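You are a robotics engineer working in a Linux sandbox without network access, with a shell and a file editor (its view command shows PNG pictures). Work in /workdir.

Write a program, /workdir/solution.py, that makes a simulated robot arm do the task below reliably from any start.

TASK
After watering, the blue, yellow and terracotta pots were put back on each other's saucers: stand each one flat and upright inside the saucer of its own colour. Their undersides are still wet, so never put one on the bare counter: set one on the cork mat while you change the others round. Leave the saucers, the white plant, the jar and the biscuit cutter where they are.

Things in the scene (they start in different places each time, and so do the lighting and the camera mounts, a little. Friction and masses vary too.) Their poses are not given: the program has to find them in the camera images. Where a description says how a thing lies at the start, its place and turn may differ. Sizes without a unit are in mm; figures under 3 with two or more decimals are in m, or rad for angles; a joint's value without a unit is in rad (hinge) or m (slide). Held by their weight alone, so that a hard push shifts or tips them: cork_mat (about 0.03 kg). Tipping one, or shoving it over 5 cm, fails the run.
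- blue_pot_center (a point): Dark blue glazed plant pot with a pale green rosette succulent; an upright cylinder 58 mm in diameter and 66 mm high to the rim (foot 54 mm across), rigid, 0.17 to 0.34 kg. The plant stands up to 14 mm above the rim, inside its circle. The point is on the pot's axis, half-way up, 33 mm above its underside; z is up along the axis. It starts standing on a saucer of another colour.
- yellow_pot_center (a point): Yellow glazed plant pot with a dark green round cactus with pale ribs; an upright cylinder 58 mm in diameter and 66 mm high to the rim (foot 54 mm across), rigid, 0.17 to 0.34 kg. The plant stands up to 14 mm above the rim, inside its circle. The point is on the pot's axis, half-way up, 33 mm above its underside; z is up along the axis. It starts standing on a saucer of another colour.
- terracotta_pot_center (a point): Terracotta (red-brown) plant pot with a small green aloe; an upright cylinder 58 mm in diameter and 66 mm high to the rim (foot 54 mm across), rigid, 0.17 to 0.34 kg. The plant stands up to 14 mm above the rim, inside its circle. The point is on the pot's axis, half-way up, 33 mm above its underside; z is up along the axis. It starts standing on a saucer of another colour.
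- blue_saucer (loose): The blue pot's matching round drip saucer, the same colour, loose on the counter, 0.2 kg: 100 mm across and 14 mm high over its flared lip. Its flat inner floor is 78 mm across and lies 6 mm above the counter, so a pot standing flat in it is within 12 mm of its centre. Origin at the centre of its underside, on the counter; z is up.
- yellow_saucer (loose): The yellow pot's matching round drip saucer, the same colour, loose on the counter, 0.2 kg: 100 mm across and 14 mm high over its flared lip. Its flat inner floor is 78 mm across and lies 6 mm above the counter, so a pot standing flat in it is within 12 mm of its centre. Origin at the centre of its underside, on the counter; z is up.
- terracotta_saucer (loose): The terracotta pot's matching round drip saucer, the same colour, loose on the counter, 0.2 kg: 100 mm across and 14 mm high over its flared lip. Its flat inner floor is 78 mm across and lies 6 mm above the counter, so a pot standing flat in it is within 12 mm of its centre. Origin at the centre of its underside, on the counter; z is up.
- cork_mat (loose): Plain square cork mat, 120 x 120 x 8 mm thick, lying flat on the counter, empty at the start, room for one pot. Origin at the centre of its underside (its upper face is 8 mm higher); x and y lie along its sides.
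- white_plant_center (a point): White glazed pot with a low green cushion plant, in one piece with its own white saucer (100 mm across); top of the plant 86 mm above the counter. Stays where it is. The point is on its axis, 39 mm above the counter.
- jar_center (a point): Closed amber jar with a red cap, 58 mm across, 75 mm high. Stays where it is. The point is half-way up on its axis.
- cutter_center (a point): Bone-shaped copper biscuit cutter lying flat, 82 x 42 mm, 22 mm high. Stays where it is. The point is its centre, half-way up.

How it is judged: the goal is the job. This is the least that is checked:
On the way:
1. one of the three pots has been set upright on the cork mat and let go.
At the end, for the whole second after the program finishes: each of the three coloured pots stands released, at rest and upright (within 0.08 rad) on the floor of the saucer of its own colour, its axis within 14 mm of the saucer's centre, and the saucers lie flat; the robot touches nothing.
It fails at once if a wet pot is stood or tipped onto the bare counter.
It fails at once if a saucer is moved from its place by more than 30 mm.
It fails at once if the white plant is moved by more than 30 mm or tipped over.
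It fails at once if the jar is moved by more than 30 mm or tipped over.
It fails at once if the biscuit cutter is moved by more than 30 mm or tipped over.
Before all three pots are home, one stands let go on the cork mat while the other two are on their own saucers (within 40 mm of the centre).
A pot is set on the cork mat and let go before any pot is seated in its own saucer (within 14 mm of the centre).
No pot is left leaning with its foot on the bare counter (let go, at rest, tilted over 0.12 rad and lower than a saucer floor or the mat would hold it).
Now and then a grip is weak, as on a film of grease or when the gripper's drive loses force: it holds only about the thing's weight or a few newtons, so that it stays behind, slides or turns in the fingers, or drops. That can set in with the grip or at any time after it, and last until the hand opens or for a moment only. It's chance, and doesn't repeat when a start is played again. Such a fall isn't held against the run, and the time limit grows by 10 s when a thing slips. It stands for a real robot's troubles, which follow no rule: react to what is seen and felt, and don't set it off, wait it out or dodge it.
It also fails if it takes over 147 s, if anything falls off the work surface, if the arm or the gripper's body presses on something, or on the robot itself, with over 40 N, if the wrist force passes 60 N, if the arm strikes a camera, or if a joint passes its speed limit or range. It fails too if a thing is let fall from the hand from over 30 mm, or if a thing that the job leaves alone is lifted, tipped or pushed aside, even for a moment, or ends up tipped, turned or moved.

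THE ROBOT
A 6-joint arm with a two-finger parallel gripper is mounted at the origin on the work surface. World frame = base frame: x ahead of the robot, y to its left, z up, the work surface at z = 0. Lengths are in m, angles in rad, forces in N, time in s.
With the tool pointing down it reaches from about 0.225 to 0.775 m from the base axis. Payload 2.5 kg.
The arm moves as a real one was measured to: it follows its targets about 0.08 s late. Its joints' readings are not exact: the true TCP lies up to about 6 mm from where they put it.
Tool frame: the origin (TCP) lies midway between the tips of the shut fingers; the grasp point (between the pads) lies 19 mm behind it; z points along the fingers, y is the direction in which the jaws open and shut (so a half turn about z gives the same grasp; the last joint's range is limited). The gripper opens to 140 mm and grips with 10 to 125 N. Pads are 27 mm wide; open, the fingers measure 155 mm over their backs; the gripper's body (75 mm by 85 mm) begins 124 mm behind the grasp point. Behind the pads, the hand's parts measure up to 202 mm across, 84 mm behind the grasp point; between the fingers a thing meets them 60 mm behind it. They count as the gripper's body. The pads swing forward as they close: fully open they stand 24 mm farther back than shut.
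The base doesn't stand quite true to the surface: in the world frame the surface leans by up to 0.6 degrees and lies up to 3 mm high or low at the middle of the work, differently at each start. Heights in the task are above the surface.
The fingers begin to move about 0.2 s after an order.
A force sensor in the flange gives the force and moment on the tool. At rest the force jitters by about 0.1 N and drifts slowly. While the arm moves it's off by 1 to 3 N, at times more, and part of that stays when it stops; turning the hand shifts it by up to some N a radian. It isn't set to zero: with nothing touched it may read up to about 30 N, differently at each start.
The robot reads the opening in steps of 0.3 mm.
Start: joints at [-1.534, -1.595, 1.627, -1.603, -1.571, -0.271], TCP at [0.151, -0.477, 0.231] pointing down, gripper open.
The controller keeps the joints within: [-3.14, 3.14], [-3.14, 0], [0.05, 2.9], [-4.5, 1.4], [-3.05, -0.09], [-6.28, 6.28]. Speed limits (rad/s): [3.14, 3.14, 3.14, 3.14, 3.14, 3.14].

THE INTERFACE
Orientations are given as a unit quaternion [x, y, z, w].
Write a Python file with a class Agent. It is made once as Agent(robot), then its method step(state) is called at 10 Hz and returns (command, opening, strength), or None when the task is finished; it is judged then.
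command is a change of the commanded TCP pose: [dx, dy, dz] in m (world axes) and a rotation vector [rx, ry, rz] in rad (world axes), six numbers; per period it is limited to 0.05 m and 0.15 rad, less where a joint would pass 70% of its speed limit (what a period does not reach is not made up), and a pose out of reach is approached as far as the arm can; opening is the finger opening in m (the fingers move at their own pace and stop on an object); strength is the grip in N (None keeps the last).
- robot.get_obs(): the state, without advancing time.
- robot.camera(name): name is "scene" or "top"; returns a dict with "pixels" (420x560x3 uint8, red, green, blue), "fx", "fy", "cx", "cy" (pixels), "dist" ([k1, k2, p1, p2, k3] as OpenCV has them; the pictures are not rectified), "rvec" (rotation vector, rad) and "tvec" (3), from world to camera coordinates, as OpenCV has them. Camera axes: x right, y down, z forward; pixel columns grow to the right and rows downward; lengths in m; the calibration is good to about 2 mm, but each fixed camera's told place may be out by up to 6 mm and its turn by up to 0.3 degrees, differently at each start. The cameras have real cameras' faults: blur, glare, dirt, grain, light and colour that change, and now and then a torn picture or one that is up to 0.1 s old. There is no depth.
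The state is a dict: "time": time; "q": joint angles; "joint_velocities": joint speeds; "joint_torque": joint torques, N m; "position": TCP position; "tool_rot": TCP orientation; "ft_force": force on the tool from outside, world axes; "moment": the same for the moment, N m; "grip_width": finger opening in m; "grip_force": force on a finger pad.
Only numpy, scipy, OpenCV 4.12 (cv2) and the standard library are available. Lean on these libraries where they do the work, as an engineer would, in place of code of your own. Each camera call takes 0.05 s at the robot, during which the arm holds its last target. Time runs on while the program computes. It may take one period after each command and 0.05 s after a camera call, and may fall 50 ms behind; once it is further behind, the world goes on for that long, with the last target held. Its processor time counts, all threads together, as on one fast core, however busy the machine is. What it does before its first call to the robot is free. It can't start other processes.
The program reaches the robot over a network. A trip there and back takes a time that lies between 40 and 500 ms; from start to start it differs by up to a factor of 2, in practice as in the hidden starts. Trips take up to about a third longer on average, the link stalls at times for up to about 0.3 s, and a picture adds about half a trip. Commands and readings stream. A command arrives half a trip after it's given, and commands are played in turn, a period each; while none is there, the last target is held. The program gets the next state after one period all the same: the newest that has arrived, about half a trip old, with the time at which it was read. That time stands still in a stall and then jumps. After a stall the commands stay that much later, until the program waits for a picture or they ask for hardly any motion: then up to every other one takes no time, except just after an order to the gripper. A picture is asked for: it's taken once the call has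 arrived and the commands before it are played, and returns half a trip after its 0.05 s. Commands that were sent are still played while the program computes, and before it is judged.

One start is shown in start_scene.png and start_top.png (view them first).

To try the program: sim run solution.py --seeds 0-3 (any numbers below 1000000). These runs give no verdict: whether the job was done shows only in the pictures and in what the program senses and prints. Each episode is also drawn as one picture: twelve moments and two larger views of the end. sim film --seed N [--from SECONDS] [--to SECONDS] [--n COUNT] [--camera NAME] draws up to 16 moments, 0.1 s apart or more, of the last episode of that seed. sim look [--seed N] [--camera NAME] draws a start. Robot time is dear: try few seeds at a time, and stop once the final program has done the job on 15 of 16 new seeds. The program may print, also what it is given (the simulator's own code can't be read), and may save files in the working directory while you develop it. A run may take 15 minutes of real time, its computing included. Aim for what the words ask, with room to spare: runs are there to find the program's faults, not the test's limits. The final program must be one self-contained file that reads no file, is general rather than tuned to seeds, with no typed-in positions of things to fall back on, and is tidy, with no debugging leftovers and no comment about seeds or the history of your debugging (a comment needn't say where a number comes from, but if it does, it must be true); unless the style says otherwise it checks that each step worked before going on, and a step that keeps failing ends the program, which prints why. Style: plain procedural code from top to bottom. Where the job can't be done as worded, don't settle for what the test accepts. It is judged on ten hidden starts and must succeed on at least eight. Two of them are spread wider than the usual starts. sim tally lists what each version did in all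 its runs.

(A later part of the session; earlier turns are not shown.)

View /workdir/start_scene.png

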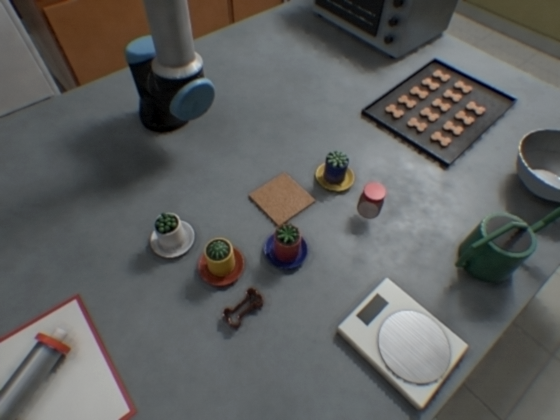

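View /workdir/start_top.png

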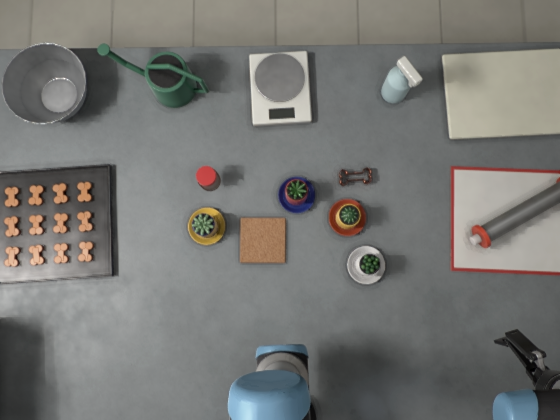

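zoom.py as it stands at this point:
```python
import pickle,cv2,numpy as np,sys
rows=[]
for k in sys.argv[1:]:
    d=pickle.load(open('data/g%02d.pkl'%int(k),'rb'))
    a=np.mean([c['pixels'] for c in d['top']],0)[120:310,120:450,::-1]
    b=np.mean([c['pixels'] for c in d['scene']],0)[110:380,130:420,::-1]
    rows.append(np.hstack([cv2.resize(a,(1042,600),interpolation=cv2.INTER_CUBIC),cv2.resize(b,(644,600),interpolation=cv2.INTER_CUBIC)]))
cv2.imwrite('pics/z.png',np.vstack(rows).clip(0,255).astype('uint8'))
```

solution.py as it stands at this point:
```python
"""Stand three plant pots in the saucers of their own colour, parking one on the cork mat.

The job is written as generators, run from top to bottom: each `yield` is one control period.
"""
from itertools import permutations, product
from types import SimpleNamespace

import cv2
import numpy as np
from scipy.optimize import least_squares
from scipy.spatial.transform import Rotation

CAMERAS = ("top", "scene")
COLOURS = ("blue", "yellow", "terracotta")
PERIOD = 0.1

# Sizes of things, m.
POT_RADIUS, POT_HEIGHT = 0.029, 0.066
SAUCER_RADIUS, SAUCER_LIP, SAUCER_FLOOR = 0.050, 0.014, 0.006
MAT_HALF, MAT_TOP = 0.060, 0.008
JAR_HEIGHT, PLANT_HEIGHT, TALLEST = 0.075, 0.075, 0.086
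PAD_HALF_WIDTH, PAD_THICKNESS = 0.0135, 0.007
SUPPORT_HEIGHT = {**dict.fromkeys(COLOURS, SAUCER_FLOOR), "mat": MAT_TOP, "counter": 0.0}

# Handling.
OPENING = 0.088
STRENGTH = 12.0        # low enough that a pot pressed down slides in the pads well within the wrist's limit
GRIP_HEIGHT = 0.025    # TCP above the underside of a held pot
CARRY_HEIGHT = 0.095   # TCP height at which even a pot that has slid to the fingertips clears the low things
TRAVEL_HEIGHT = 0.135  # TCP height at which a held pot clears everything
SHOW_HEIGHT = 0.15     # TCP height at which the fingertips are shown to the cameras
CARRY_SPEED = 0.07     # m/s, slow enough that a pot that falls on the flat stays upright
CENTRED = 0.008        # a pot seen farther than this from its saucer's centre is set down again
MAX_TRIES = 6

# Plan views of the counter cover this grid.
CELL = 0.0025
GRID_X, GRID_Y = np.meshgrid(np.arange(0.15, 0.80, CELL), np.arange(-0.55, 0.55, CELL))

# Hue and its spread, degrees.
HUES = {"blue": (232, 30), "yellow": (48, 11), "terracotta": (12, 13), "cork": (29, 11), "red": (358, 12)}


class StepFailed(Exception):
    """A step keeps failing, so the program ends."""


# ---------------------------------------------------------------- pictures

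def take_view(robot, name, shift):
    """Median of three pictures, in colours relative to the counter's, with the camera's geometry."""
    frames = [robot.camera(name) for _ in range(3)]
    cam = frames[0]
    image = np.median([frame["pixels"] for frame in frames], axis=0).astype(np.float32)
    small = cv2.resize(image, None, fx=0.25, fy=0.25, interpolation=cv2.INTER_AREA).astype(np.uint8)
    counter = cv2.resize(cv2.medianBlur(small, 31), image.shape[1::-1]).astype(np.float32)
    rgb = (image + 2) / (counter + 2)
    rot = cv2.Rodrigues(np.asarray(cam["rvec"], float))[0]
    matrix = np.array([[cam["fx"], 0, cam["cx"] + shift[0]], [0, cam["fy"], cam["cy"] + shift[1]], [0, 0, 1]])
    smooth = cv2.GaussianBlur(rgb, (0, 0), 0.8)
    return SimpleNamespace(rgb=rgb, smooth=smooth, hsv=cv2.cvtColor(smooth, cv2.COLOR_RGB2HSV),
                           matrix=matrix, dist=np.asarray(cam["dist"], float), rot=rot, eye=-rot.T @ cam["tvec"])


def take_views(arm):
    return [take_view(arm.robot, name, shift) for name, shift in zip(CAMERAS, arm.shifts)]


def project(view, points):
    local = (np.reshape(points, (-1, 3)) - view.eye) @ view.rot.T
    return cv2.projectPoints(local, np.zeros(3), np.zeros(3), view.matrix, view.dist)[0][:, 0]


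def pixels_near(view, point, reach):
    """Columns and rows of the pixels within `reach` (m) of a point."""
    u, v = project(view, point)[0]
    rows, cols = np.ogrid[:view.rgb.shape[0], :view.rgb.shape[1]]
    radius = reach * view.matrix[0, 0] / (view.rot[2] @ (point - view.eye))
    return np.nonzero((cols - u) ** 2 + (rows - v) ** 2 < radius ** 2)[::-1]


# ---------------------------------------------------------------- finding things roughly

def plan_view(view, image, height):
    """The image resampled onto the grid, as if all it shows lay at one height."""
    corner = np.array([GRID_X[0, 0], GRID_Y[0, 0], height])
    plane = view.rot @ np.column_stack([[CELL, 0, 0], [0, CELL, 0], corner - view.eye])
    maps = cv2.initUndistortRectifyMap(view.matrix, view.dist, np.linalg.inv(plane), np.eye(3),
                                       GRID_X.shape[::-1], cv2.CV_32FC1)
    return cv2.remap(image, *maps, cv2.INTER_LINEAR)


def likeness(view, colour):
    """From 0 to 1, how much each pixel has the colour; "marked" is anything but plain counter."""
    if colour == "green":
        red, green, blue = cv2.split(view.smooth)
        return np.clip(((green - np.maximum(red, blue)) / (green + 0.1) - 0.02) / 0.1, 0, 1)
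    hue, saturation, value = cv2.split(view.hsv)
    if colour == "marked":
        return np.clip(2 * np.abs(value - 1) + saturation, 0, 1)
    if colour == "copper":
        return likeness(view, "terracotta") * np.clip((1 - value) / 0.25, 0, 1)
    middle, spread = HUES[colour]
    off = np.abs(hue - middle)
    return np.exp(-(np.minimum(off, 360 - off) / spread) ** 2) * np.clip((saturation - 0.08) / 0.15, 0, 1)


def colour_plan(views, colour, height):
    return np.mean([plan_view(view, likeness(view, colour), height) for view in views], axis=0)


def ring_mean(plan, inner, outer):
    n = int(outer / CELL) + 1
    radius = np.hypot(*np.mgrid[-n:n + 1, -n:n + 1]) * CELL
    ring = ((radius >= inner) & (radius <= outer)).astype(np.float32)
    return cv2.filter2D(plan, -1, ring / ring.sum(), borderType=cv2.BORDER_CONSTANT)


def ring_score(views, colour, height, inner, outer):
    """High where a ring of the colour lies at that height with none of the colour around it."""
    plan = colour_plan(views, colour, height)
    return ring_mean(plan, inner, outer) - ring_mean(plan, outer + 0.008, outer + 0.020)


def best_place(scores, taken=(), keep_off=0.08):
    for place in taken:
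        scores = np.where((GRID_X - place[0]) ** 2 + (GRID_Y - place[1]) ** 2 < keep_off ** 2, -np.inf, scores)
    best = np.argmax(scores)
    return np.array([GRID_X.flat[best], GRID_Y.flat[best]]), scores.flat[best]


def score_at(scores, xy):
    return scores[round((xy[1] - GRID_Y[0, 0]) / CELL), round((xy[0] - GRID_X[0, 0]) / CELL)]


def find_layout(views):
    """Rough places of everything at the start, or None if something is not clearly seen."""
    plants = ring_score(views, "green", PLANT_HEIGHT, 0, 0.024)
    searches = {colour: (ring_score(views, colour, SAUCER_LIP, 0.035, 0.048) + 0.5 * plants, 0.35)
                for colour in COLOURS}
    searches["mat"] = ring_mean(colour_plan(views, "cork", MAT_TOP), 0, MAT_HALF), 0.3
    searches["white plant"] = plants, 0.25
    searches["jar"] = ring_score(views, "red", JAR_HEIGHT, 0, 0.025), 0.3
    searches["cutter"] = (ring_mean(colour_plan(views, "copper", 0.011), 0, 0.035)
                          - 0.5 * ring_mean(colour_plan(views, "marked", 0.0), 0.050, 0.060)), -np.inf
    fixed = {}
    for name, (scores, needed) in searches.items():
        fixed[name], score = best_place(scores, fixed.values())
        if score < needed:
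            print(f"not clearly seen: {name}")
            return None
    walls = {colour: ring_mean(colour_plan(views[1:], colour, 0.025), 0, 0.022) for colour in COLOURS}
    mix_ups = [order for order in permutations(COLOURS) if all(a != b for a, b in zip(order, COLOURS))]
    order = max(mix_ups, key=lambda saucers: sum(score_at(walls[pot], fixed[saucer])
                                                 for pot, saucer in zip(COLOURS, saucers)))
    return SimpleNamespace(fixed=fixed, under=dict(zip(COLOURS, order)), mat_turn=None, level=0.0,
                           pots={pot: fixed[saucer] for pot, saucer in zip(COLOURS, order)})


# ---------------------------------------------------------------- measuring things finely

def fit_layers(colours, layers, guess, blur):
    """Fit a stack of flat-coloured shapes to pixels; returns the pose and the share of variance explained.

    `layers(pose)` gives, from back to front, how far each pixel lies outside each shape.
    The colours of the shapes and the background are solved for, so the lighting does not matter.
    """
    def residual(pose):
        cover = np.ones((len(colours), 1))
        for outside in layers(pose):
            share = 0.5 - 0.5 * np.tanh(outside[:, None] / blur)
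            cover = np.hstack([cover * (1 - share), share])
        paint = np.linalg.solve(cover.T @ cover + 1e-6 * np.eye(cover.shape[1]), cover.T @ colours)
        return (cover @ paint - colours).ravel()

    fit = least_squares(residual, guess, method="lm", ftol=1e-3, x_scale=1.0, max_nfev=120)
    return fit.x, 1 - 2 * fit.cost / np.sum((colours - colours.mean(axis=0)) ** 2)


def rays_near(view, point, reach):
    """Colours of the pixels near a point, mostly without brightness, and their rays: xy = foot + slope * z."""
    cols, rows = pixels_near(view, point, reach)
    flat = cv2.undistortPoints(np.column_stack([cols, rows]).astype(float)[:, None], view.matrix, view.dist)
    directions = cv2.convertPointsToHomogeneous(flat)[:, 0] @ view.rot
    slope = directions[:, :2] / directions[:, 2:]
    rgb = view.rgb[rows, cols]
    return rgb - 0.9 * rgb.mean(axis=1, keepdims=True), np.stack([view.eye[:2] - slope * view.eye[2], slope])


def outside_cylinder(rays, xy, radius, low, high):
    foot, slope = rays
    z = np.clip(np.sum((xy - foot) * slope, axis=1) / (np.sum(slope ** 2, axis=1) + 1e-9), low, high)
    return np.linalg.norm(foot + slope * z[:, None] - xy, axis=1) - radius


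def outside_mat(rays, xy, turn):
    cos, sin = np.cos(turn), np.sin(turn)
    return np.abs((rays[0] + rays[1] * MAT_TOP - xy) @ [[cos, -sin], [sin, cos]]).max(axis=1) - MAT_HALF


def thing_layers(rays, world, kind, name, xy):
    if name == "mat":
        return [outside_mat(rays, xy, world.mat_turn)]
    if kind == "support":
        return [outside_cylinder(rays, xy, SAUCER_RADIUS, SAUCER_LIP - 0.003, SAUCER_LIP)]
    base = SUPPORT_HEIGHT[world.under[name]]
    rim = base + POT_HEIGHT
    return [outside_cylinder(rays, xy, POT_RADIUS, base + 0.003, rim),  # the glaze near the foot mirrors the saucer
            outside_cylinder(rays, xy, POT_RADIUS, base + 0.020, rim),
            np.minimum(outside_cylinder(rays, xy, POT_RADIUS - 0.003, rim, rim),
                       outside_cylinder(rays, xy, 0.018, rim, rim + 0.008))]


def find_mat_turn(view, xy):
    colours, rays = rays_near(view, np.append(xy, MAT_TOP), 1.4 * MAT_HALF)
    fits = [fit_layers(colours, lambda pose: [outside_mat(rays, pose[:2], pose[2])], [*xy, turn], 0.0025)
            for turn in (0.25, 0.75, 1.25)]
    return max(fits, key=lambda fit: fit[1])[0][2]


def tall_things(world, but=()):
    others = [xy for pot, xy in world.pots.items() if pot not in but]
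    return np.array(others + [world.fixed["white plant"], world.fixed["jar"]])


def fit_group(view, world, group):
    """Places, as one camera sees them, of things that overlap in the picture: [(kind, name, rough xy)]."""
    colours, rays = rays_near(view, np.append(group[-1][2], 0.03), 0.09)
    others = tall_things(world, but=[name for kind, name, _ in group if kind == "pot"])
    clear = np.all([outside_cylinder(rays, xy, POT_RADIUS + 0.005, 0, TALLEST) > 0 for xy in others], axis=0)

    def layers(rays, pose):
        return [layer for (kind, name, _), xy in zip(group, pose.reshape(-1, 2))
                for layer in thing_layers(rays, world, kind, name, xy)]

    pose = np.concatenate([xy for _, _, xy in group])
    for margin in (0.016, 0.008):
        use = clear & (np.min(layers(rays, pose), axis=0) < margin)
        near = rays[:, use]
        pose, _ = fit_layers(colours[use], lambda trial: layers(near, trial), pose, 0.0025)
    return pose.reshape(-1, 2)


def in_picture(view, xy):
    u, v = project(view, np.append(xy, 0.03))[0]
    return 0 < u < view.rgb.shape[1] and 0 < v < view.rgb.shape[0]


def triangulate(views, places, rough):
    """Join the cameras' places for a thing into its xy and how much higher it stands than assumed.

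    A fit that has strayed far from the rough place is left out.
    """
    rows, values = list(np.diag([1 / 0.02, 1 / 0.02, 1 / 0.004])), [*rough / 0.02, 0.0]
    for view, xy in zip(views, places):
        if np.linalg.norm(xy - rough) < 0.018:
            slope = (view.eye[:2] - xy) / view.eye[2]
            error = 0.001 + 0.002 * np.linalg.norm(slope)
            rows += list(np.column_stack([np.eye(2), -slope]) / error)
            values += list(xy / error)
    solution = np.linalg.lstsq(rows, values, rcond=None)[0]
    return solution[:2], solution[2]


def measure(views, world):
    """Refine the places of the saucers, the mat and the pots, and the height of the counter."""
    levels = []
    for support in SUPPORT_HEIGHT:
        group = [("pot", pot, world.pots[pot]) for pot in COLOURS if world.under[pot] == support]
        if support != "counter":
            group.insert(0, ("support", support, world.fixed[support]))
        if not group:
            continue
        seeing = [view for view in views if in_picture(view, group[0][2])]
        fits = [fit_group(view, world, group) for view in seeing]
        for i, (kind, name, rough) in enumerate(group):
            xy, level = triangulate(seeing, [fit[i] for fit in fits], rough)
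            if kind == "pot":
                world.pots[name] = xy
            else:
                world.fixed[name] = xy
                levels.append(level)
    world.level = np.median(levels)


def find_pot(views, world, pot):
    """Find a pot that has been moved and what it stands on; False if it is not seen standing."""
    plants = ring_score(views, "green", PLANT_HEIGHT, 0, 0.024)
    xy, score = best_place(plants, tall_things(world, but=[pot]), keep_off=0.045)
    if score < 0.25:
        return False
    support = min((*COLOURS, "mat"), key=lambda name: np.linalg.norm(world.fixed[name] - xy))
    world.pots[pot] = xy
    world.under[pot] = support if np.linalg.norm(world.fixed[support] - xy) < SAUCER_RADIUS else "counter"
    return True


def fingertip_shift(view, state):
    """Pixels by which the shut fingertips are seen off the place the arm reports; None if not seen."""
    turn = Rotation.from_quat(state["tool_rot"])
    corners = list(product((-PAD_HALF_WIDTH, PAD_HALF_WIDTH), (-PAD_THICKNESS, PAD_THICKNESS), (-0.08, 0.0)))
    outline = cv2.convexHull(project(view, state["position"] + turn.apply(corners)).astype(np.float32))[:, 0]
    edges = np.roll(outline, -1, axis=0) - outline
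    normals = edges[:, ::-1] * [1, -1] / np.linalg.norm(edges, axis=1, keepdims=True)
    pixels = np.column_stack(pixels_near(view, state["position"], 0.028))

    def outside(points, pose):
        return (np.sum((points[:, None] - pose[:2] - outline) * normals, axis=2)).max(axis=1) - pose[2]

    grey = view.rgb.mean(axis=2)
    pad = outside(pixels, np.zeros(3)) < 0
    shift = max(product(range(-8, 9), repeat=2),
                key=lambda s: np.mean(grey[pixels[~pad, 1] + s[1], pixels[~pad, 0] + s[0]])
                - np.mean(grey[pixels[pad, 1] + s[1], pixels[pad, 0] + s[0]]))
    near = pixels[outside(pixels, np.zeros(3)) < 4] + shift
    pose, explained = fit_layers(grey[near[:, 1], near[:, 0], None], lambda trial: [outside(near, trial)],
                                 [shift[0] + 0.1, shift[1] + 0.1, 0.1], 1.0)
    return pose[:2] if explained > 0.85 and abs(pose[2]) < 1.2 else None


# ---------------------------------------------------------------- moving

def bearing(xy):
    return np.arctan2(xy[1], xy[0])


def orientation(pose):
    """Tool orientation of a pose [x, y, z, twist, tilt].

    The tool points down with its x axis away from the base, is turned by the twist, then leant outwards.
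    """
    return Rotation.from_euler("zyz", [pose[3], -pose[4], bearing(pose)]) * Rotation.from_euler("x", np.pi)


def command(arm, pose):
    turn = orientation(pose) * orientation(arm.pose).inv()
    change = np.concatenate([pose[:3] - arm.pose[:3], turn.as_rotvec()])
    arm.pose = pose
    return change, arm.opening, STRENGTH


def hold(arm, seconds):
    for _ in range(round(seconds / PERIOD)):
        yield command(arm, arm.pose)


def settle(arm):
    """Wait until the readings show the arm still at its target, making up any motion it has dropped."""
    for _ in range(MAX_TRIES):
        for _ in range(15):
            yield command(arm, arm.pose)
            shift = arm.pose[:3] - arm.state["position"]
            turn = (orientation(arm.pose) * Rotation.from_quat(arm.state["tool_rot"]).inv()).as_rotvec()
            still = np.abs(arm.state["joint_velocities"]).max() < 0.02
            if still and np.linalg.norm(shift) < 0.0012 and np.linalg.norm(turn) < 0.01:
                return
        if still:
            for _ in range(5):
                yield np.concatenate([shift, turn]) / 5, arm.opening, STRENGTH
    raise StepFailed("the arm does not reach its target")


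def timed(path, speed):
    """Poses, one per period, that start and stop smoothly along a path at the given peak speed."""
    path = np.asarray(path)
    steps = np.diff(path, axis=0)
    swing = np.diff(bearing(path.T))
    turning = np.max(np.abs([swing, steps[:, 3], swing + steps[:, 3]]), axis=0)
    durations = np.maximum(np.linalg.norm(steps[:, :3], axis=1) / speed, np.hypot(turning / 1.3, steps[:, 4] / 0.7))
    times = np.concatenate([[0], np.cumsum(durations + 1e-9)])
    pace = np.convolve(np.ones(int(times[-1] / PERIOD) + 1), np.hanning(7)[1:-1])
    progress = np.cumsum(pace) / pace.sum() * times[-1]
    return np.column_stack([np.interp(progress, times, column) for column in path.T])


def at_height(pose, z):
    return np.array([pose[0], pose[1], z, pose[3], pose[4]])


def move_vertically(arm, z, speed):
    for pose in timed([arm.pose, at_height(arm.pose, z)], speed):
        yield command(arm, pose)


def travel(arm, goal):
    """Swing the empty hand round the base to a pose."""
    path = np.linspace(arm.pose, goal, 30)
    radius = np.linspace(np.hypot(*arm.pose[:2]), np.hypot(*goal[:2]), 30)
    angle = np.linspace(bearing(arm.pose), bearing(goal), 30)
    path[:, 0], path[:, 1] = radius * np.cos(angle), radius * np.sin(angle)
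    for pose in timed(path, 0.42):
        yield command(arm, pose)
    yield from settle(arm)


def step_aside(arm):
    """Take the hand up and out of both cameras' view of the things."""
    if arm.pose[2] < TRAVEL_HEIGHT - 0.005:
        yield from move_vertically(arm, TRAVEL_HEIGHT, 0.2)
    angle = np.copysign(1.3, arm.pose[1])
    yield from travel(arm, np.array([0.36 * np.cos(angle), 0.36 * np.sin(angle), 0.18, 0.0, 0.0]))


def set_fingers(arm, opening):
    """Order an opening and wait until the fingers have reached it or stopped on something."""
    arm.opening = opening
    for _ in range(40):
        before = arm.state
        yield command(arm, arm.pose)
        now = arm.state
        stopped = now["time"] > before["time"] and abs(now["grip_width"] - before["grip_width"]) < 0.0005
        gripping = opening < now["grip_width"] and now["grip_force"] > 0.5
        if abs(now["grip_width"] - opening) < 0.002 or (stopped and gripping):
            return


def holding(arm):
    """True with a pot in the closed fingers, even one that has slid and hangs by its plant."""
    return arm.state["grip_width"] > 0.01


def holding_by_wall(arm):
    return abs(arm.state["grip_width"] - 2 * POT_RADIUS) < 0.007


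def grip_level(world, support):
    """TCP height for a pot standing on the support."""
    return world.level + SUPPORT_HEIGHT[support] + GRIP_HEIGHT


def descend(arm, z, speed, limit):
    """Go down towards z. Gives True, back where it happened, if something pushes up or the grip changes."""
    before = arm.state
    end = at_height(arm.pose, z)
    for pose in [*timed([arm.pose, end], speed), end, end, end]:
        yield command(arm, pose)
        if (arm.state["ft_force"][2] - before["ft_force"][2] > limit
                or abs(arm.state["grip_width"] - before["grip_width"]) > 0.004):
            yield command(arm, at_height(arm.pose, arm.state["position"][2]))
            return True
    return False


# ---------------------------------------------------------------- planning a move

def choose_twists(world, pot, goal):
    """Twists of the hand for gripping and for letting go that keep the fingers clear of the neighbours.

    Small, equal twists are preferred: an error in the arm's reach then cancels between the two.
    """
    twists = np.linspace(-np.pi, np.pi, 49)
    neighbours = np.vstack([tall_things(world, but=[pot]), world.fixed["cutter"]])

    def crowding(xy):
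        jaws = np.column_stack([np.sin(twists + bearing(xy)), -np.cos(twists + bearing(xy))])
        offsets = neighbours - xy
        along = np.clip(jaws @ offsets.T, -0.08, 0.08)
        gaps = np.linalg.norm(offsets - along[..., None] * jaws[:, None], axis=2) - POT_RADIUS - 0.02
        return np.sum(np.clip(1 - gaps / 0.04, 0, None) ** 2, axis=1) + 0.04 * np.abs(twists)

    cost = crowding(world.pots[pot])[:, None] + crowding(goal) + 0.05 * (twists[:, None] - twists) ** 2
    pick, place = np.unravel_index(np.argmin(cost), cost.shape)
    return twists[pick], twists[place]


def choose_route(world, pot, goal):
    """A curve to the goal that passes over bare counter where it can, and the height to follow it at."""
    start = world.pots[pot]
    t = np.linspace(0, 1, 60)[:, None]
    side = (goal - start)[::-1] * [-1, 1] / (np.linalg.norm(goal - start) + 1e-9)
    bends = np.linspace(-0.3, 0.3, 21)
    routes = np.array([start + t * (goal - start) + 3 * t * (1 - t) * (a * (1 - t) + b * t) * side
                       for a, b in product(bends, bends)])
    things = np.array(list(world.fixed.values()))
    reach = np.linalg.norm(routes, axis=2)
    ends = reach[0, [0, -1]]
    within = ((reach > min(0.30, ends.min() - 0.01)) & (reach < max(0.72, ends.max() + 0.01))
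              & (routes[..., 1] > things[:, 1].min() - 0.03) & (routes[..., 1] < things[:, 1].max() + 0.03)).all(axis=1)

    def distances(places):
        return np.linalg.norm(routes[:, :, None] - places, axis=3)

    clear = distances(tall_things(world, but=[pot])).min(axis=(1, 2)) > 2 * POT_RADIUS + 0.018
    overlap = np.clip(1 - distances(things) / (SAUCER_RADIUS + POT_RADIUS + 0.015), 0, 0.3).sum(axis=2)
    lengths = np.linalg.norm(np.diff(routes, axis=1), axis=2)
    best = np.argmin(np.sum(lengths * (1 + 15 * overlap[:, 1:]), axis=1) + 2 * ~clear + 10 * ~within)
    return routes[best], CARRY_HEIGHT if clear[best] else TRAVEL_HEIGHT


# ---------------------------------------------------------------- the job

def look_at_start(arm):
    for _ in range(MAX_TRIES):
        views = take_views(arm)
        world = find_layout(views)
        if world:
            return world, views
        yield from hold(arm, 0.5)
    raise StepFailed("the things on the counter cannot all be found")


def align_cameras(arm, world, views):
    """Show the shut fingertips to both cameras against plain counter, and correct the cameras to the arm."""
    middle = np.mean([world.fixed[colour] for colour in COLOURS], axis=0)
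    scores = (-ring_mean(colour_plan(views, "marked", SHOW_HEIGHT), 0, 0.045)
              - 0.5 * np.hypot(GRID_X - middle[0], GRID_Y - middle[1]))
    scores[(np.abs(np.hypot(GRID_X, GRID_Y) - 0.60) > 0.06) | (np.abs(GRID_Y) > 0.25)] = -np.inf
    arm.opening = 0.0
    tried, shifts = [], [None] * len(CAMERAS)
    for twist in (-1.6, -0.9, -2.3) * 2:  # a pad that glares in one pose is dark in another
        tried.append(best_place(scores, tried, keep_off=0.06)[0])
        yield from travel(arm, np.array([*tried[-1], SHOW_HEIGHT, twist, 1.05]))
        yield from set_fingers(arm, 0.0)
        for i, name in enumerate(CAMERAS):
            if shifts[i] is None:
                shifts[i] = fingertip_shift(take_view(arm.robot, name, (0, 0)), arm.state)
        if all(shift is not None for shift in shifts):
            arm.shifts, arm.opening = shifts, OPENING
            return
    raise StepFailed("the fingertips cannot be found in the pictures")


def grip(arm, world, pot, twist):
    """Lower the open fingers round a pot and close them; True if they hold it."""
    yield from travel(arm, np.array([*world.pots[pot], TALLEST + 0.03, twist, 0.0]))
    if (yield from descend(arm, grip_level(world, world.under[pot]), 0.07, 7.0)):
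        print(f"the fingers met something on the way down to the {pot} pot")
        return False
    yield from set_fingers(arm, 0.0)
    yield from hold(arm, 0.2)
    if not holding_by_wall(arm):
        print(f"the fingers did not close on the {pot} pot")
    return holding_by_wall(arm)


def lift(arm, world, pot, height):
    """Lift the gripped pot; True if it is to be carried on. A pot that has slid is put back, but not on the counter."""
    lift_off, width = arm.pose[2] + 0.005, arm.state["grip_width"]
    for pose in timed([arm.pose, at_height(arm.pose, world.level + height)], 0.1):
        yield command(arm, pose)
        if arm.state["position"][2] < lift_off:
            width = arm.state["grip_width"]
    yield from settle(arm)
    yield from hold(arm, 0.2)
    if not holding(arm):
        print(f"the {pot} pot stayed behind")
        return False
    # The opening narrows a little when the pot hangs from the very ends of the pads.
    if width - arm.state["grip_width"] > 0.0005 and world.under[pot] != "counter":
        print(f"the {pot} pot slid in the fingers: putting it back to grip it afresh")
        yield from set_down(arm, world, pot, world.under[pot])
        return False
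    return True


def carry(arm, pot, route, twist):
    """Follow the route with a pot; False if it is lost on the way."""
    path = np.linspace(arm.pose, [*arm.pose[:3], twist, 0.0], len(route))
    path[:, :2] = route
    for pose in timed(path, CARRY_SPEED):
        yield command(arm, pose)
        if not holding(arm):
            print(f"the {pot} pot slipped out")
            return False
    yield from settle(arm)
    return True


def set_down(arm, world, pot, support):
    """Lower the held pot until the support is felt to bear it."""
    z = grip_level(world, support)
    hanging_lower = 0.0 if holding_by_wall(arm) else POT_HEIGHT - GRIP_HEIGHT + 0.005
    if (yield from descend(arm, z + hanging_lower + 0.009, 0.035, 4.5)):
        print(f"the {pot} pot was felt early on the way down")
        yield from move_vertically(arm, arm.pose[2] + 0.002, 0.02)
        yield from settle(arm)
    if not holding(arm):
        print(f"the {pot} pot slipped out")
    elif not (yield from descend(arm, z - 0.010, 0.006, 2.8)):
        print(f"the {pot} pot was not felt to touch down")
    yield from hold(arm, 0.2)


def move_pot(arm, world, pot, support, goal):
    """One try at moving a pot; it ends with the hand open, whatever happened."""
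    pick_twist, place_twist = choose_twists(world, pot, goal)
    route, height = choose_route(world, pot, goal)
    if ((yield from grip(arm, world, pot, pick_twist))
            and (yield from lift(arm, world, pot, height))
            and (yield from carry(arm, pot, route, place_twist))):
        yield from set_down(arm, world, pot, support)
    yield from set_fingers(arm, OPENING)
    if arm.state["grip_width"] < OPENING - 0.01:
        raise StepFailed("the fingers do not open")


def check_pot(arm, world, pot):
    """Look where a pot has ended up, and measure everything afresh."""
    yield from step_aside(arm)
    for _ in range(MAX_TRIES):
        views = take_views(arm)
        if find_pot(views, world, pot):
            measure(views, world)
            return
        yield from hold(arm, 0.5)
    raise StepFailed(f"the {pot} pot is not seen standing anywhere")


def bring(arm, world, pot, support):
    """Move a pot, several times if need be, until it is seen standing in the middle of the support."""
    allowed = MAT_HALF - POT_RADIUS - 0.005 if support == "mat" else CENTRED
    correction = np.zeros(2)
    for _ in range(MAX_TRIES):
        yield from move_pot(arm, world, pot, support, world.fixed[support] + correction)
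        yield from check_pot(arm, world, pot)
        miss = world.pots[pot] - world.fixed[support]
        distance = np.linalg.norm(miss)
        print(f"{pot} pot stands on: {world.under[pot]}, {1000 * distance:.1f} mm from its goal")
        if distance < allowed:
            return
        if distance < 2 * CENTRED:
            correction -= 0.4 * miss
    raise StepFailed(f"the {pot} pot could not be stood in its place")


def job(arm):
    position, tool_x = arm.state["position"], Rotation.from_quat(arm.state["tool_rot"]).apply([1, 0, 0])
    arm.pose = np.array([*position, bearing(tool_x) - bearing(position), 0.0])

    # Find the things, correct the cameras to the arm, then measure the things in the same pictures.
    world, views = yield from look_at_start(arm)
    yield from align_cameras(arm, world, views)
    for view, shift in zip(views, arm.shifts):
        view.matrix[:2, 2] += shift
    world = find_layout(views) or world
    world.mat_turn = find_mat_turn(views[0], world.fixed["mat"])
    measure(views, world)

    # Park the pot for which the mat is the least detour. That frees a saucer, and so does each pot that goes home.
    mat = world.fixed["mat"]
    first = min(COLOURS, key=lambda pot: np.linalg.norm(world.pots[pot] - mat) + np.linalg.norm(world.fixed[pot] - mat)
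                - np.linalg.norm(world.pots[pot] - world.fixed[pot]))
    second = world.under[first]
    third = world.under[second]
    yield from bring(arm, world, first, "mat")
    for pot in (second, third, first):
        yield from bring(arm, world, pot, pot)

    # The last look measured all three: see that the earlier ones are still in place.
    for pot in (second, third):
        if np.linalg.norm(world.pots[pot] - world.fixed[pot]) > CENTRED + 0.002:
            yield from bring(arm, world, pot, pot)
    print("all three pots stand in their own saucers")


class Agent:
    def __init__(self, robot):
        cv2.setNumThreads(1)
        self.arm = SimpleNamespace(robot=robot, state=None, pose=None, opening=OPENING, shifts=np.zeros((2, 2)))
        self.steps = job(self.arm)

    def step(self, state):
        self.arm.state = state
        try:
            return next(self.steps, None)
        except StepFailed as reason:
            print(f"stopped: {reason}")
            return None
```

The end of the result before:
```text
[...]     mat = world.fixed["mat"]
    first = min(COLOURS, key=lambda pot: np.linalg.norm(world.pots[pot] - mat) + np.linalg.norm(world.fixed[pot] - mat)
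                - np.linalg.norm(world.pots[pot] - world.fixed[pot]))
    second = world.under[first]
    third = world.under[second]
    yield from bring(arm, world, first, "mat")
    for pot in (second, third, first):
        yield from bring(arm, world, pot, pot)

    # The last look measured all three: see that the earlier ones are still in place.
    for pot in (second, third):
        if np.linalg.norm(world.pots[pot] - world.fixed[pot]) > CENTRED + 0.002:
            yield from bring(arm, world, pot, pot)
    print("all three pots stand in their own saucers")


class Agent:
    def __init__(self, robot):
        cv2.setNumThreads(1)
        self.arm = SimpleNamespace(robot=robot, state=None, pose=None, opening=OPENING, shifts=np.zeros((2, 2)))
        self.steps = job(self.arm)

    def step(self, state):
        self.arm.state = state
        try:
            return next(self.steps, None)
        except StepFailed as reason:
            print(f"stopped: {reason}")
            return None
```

```bash
cd /workdir; python3 - <<'E'
s=open('solution.py').read()
def rep(a,b):
    global s
    assert s.count(a)==1,a
    s=s.replace(a,b)
rep('''        if not holding(arm):
            print(f"the {pot} pot slipped out")
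            return False
    yield from settle(arm)
    return True
''','''        if not holding(arm):
            break
    yield from settle(arm)
    if not holding(arm):
        print(f"the {pot} pot slipped out")
    return holding(arm)
''')
rep("# m/s, slow enough that a pot that falls on the flat stays upright","# m/s; a pot that falls while moving faster tends to topple")
rep('''"""Lift the gripped pot; True if it is to be carried on. A pot that has slid is put back, but not on the counter."""''','''"""Lift the gripped pot; True if it is to be carried on. One that has slid is put back, never on the counter."""''')
rep('''    within = ((reach > min(0.30, ends.min() - 0.01)) & (reach < max(0.72, ends.max() + 0.01))
              & (routes[..., 1] > things[:, 1].min() - 0.03) & (routes[..., 1] < things[:, 1].max() + 0.03)).all(axis=1)
''','''    within = np.all((reach > min(0.30, ends.min() - 0.01)) & (reach < max(0.72, ends.max() + 0.01))
                    & (routes[..., 1] > things[:, 1].min() - 0.03) & (routes[..., 1] < things[:, 1].max() + 0.03),
                    axis=1)
''')
rep('''    """Pixels by which the shut fingertips are seen off the place the arm reports; None if not seen."""
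''','''    """Pixels by which the shut fingertips are seen off the place the arm reports; None if not clearly seen.

    The outline of the pads is fitted with a shift and a swelling, which takes up the camera's bloom.
    """
''')
open('solution.py','w').write(s)
E
awk 'length>120' solution.py; sim run solution.py --seeds 100-107 | grep -v -e printed
```

```text
seed 100: ran (89.11 s, 2.48 s of it while the program computed)
  peaks (forces smoothed over 0.04 s; joint_speed as a share of its limit): {'wrist_N': 18.54, 'joint_speed': 0.48}
    blue pot stands on: mat, 2.1 mm from its goal
    yellow pot stands on: yellow, 1.7 mm from its goal
    terracotta pot stands on: terracotta, 1.8 mm from its goal
    blue pot stands on: blue, 2.9 mm from its goal
    all three pots stand in their own saucers
seed 101: ran (89.25 s, 2.64 s of it while the program computed)
  peaks (forces smoothed over 0.04 s; joint_speed as a share of its limit): {'wrist_N': 16.42, 'joint_speed': 0.43}
    yellow pot stands on: mat, 3.3 mm from its goal
    terracotta pot stands on: terracotta, 2.4 mm from its goal
    blue pot stands on: blue, 6.3 mm from its goal
    yellow pot stands on: yellow, 1.4 mm from its goal
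    all three pots stand in their own saucers
seed 102: ran (90.62 s, 2.25 s of it while the program computed)
  peaks (forces smoothed over 0.04 s; joint_speed as a share of its limit): {'wrist_N': 18.83, 'joint_speed': 0.44}
    terracotta pot stands on: mat, 0.5 mm from its goal
    blue pot stands on: blue, 1.2 mm from its goal
    yellow pot stands on: yellow, 2.0 mm from its goal
    terracotta pot stands on: terracotta, 1.1 mm from its goal
    all three pots stand in their own saucers
seed 103: ran (91.07 s, 2.57 s of it while the program computed)
  peaks (forces smoothed over 0.04 s; joint_speed as a share of its limit): {'wrist_N': 22.46, 'joint_speed': 0.41}
    terracotta pot stands on: mat, 2.6 mm from its goal
    blue pot stands on: blue, 3.2 mm from its goal
    yellow pot stands on: yellow, 1.9 mm from its goal
    terracotta pot stands on: terracotta, 1.4 mm from its goal
    all three pots stand in their own saucers
seed 104: ran (106.03 s, 3.02 s of it while the program computed)
  peaks (forces smoothed over 0.04 s; joint_speed as a share of its limit): {'wrist_N': 15.67, 'joint_speed': 0.43}
    terracotta pot stands on: mat, 3.5 mm from its goal
    the blue pot slid in the fingers: putting it back to grip it afresh
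    blue pot stands on: yellow, 200.5 mm from its goal
    blue pot stands on: blue, 2.2 mm from its goal
    yellow pot stands on: yellow, 1.9 mm from its goal
    terracotta pot stands on: terracotta, 1.4 mm from its goal
    all three pots stand in their own saucers
seed 105: ran (107.39 s, 2.83 s of it while the program computed)
  peaks (forces smoothed over 0.04 s; joint_speed as a share of its limit): {'wrist_N': 14.9, 'joint_speed': 0.46}
    the blue pot stayed behind
    blue pot stands on: yellow, 342.7 mm from its goal
    blue pot stands on: mat, 1.6 mm from its goal
    yellow pot stands on: yellow, 2.8 mm from its goal
    terracotta pot stands on: terracotta, 1.2 mm from its goal
    blue pot stands on: blue, 1.9 mm from its goal
    all three pots stand in their own saucers
seed 106: ran (110.26 s, 3.03 s of it while the program computed)
  peaks (forces smoothed over 0.04 s; joint_speed as a share of its limit): {'wrist_N': 22.71, 'joint_speed': 0.41}
    the blue pot stayed behind
    blue pot stands on: yellow, 244.5 mm from its goal
    the blue pot stayed behind
    blue pot stands on: yellow, 241.0 mm from its goal
    blue pot stands on: mat, 1.0 mm from its goal
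    yellow pot stands on: yellow, 1.4 mm from its goal
    terracotta pot stands on: terracotta, 4.9 mm from its goal
    blue pot stands on: blue, 1.8 mm from its goal
    all three pots stand in their own saucers
seed 107: ran (113.02 s, 3.88 s of it while the program computed)
  peaks (forces smoothed over 0.04 s; joint_speed as a share of its limit): {'wrist_N': 14.78, 'joint_speed': 0.48}
    yellow pot stands on: mat, 4.8 mm from its goal
    terracotta pot stands on: terracotta, 1.6 mm from its goal
    the blue pot stayed behind
    blue pot stands on: yellow, 568.9 mm from its goal
    blue pot stands on: blue, 3.4 mm from its goal
    the yellow pot stayed behind
    yellow pot stands on: mat, 137.6 mm from its goal
    yellow pot stands on: yellow, 4.3 mm from its goal
    all three pots stand in their own saucers
seed 100 drawn, picture: /workdir/pics/film_52_100.png
seed 101 drawn, picture: /workdir/pics/film_52_101.png
seed 102 drawn, picture: /workdir/pics/film_52_102.png
seed 103 drawn, picture: /workdir/pics/film_52_103.png
seed 104 drawn, picture: /workdir/pics/film_52_104.png
seed 105 drawn, picture: /workdir/pics/film_52_105.png
seed 106 drawn, picture: /workdir/pics/film_52_106.png
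seed 107 drawn, picture: /workdir/pics/film_52_107.png
8 run
```

View /workdir/pics/film_52_107.png

View /workdir/pics/film_52_106.png

```bash
cd /workdir; sim run solution.py --seeds 108-115 | grep -v -e printed
```

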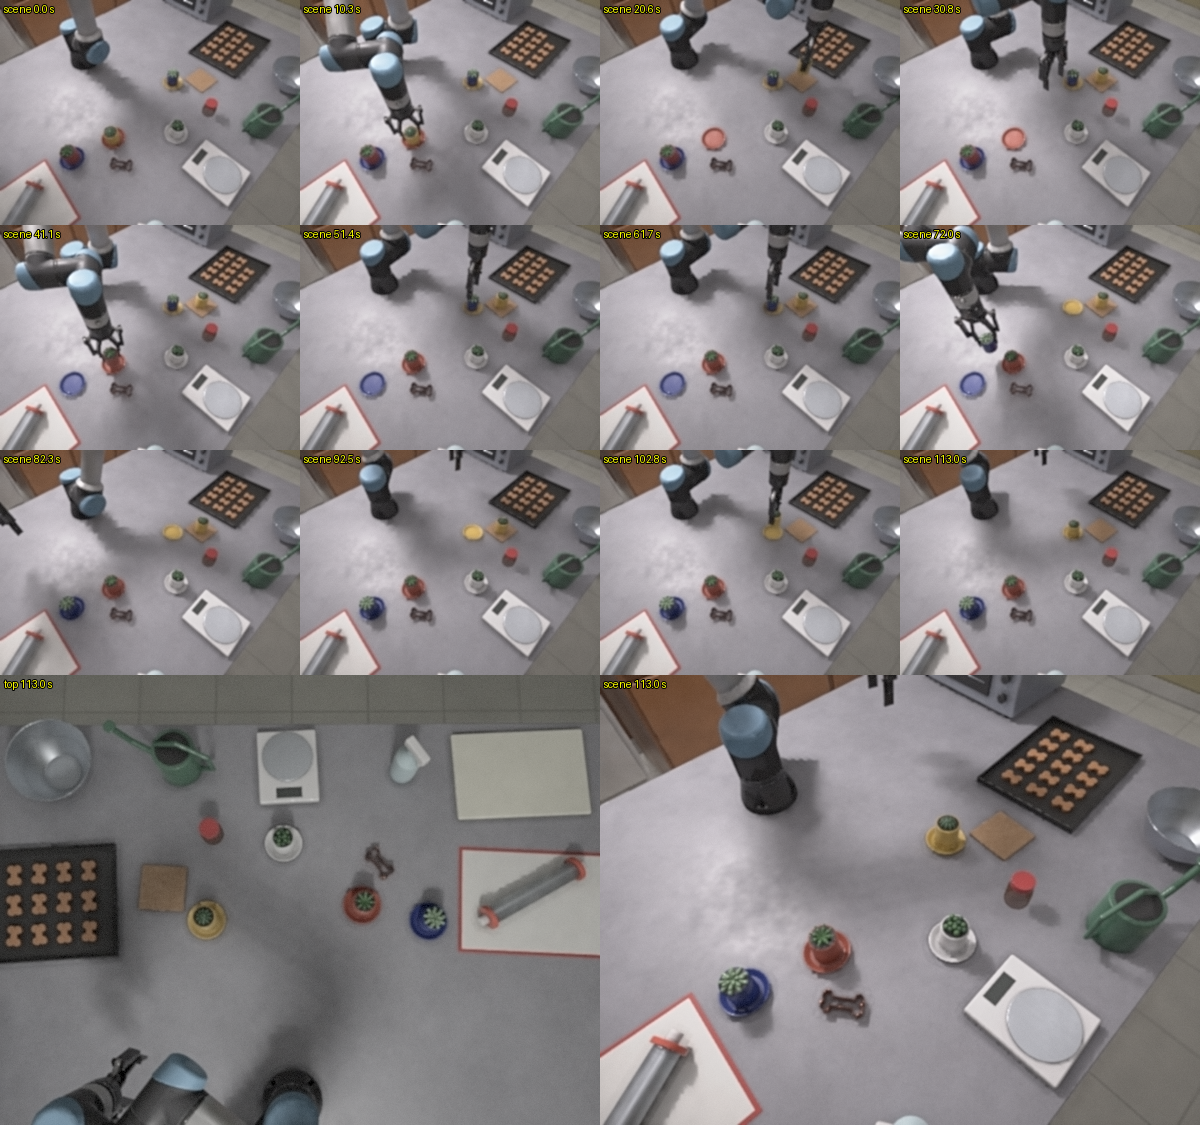

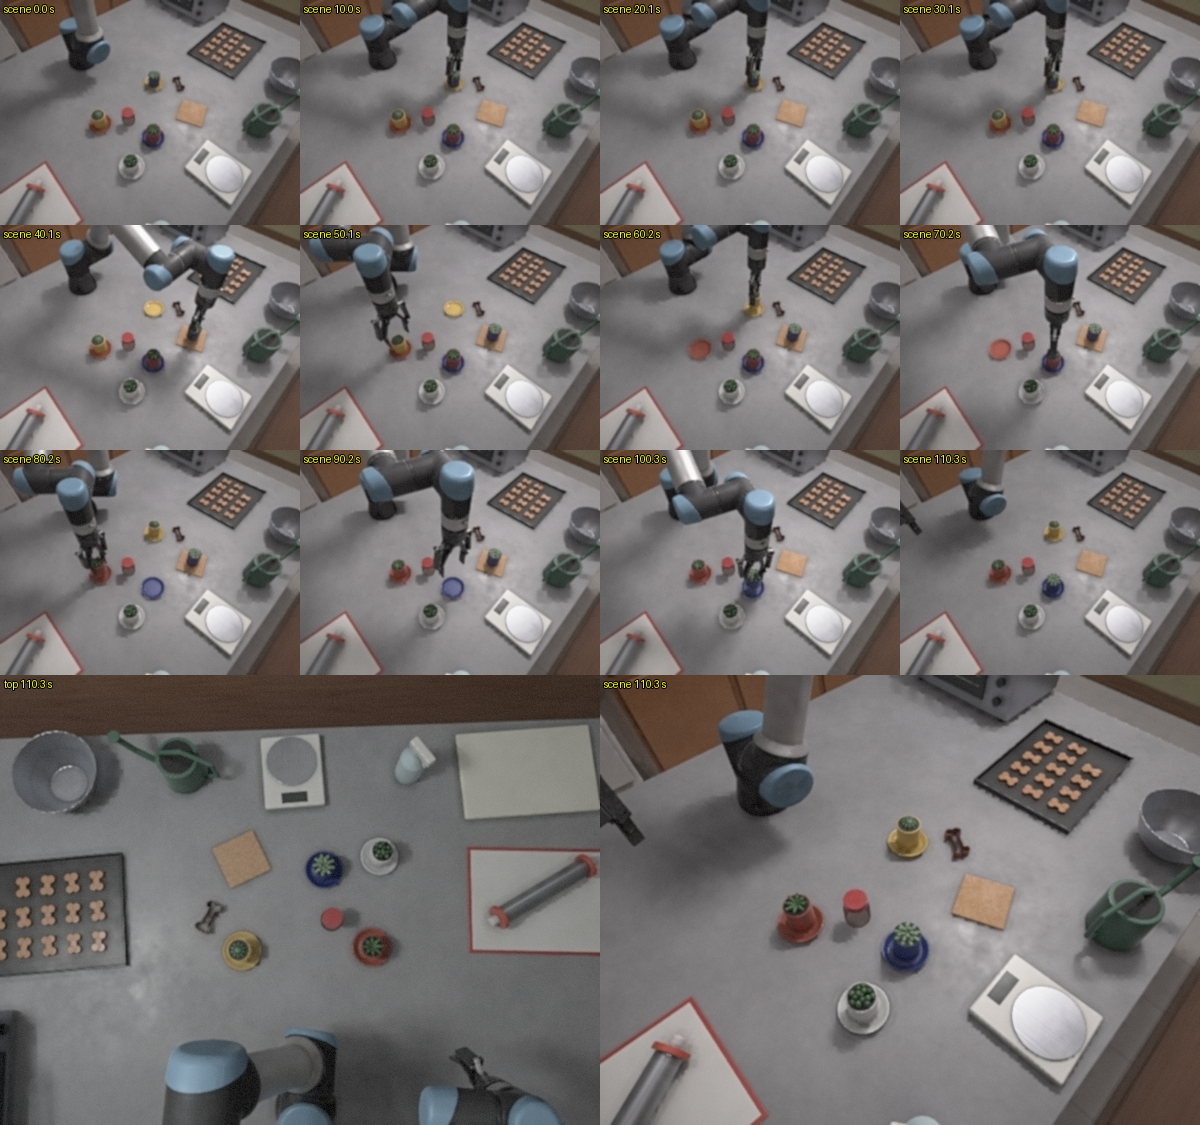

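```text
seed 108: ran (91.27 s, 2.73 s of it while the program computed)
  peaks (forces smoothed over 0.04 s; joint_speed as a share of its limit): {'wrist_N': 16.35, 'joint_speed': 0.48}
    yellow pot stands on: mat, 1.0 mm from its goal
    terracotta pot stands on: terracotta, 1.8 mm from its goal
    blue pot stands on: blue, 0.9 mm from its goal
    yellow pot stands on: yellow, 1.5 mm from its goal
    all three pots stand in their own saucers
seed 109: ran (87.63 s, 2.83 s of it while the program computed)
  peaks (forces smoothed over 0.04 s; joint_speed as a share of its limit): {'wrist_N': 18.34, 'joint_speed': 0.42}
    yellow pot stands on: mat, 1.9 mm from its goal
    terracotta pot stands on: terracotta, 1.8 mm from its goal
    blue pot stands on: blue, 2.7 mm from its goal
    yellow pot stands on: yellow, 2.5 mm from its goal
    all three pots stand in their own saucers
seed 110: ran (111.91 s, 3.96 s of it while the program computed)
  peaks (forces smoothed over 0.04 s; joint_speed as a share of its limit): {'wrist_N': 15.76, 'joint_speed': 0.38}
    blue pot stands on: mat, 2.4 mm from its goal
    the yellow pot stayed behind
    yellow pot stands on: terracotta, 254.1 mm from its goal
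    the yellow pot slid in the fingers: putting it back to grip it afresh
    yellow pot stands on: terracotta, 253.5 mm from its goal
    yellow pot stands on: yellow, 2.8 mm from its goal
    terracotta pot stands on: terracotta, 3.4 mm from its goal
    blue pot stands on: blue, 3.8 mm from its goal
    all three pots stand in their own saucers
seed 111: ran (86.31 s, 2.42 s of it while the program computed)
  peaks (forces smoothed over 0.04 s; joint_speed as a share of its limit): {'wrist_N': 19.71, 'joint_speed': 0.4}
    terracotta pot stands on: mat, 4.2 mm from its goal
    blue pot stands on: blue, 2.0 mm from its goal
    yellow pot stands on: yellow, 4.3 mm from its goal
    terracotta pot stands on: terracotta, 6.3 mm from its goal
    all three pots stand in their own saucers
seed 112: ran (92.52 s, 2.49 s of it while the program computed)
  peaks (forces smoothed over 0.04 s; joint_speed as a share of its limit): {'wrist_N': 20.91, 'joint_speed': 0.47}
    yellow pot stands on: mat, 2.5 mm from its goal
    terracotta pot stands on: terracotta, 2.1 mm from its goal
    blue pot stands on: blue, 0.3 mm from its goal
    yellow pot stands on: yellow, 1.5 mm from its goal
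    all three pots stand in their own saucers
seed 113: ran (85.57 s, 2.61 s of it while the program computed)
  peaks (forces smoothed over 0.04 s; joint_speed as a share of its limit): {'wrist_N': 9.43, 'joint_speed': 0.48}
    blue pot stands on: mat, 2.9 mm from its goal
    yellow pot stands on: yellow, 1.7 mm from its goal
    terracotta pot stands on: terracotta, 2.1 mm from its goal
    blue pot stands on: blue, 3.1 mm from its goal
    all three pots stand in their own saucers
seed 114: ran (88.41 s, 2.6 s of it while the program computed)
  peaks (forces smoothed over 0.04 s; joint_speed as a share of its limit): {'wrist_N': 15.9, 'joint_speed': 0.48}
    blue pot stands on: mat, 2.5 mm from its goal
    yellow pot stands on: yellow, 0.3 mm from its goal
    terracotta pot stands on: terracotta, 3.2 mm from its goal
    blue pot stands on: blue, 0.9 mm from its goal
    all three pots stand in their own saucers
seed 115: ran (85.04 s, 2.62 s of it while the program computed)
  peaks (forces smoothed over 0.04 s; joint_speed as a share of its limit): {'wrist_N': 17.45, 'joint_speed': 0.41}
    yellow pot stands on: mat, 1.7 mm from its goal
    terracotta pot stands on: terracotta, 4.7 mm from its goal
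    blue pot stands on: blue, 0.8 mm from its goal
    yellow pot stands on: yellow, 2.2 mm from its goal
    all three pots stand in their own saucers
seed 108 drawn, picture: /workdir/pics/film_60_108.png
seed 109 drawn, picture: /workdir/pics/film_60_109.png
seed 110 drawn, picture: /workdir/pics/film_60_110.png
seed 111 drawn, picture: /workdir/pics/film_60_111.png
seed 112 drawn, picture: /workdir/pics/film_60_112.png
seed 113 drawn, picture: /workdir/pics/film_60_113.png
seed 114 drawn, picture: /workdir/pics/film_60_114.png
seed 115 drawn, picture: /workdir/pics/film_60_115.png
8 run
```

```bash
cd /workdir; python3 - <<'E'
import cv2,glob,numpy as np
fs=sorted(glob.glob('pics/film_52_1*.png'))+sorted(glob.glob('pics/film_60_1*.png')); t=[]
for f in fs:
    im=cv2.imread(f); a=cv2.resize(im[0:225,0:300],(600,450))[90:430,70:480]; b=im[675:1125,600:1200][90:430,70:480]
    x=np.hstack([cv2.resize(a,None,fx=.6,fy=.6),cv2.resize(b,None,fx=.6,fy=.6,interpolation=cv2.INTER_AREA)]); cv2.putText(x,f[-7:-4],(4,14),0,.5,(255,255,255)); t.append(x)
cv2.imwrite('pics/z.png',np.vstack([np.hstack(t[i:i+4]) for i in range(0,16,4)]))
E
sim tally | tail -20; grep -n -i -e seed -e debug -e "open(" solution.py; rm -f dev.py devi.py
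```

View /workdir/pics/z.png

```text
version 1, grab.py: 20 runs, on seeds 0-19; peak wrist force 0 N, highest fall 0 mm, largest shift of a thing to be left alone 0 mm
version 2, exp1.py: 1 runs, on seeds 1; peak wrist force 1 N, highest fall 0 mm, largest shift of a thing to be left alone 0 mm
version 3, dev.py: 1 runs, on seeds 1; peak wrist force 17 N, highest fall 0 mm, largest shift of a thing to be left alone 0 mm
version 4, dev.py: 6 runs, on seeds 8-13; peak wrist force 29 N, highest fall 0 mm, largest shift of a thing to be left alone 1 mm
version 5, devi.py: 2 runs, on seeds 2-3; peak wrist force 0 N, highest fall 0 mm, largest shift of a thing to be left alone 0 mm
version 6, devi.py: 2 runs, on seeds 2-3; peak wrist force 43 N, highest fall 39 mm, largest shift of a thing to be left alone 6 mm
version 7, dev.py: 8 runs, on seeds 20-27; peak wrist force 36 N, highest fall 0 mm, largest shift of a thing to be left alone 2 mm
version 8, devi.py: 2 runs, on seeds 16-17; peak wrist force 5 N, highest fall 47 mm, largest shift of a thing to be left alone 0 mm
version 9, devi.py: 2 runs, on seeds 16-17; peak wrist force 19 N, highest fall 55 mm, largest shift of a thing to be left alone 0 mm
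version 10, solution.py as it stands: 16 runs, on seeds 100-115; peak wrist force 23 N, highest fall 0 mm, largest shift of a thing to be left alone 4 mm
```

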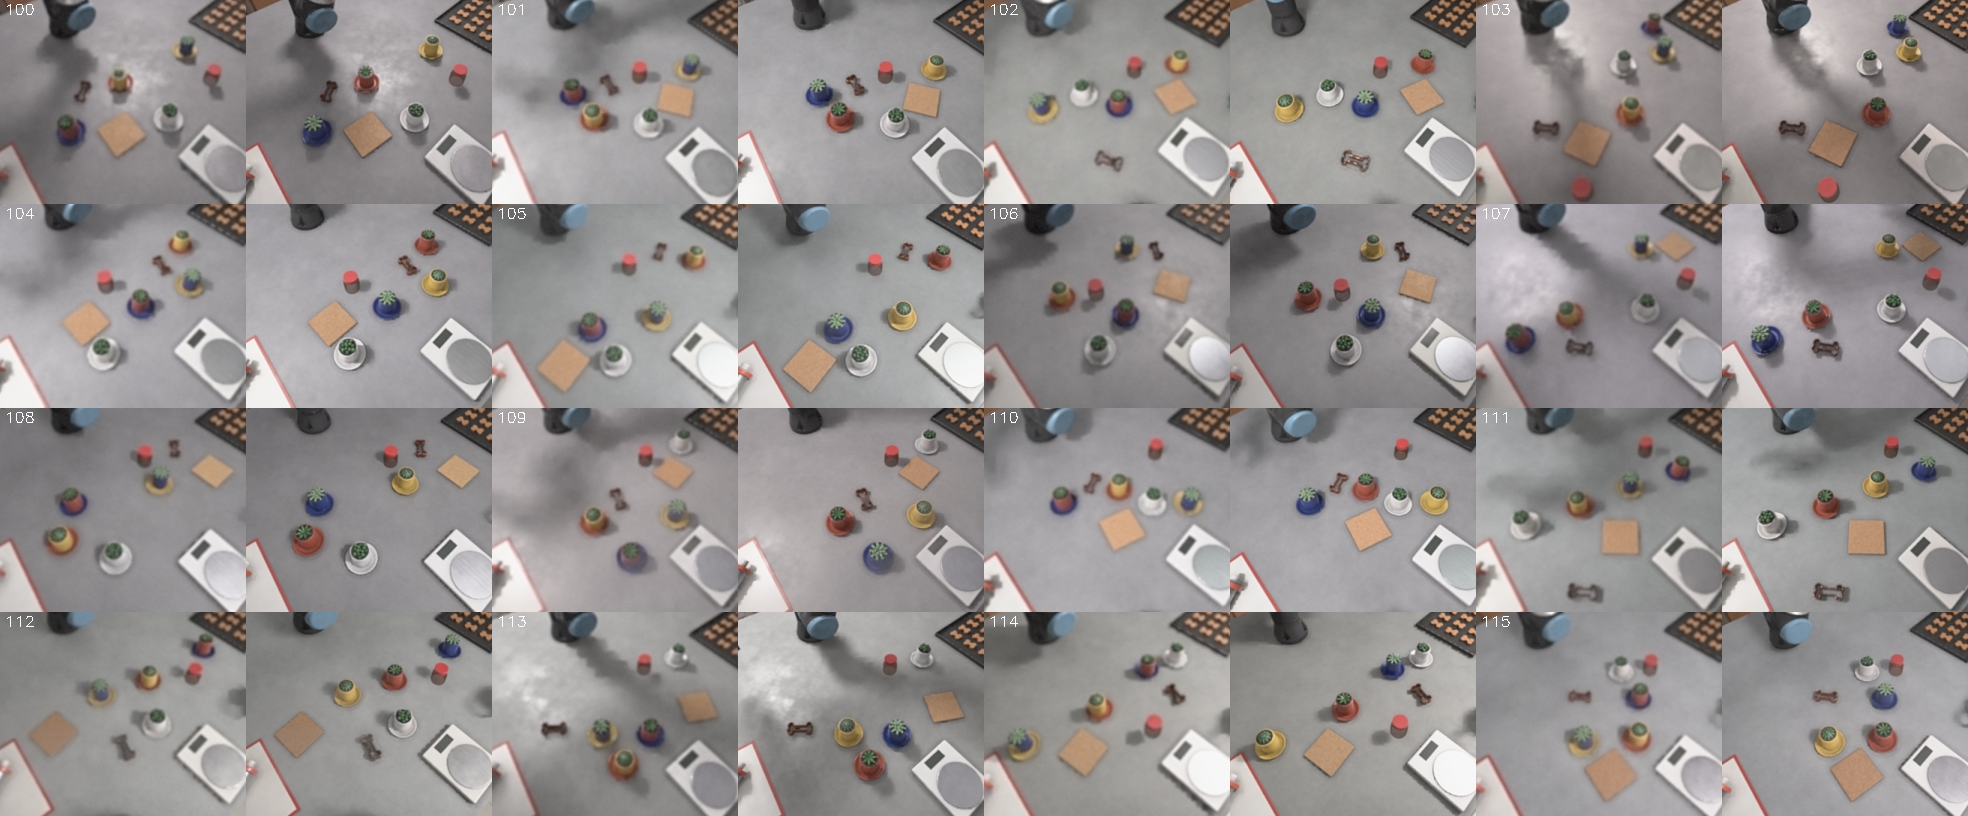

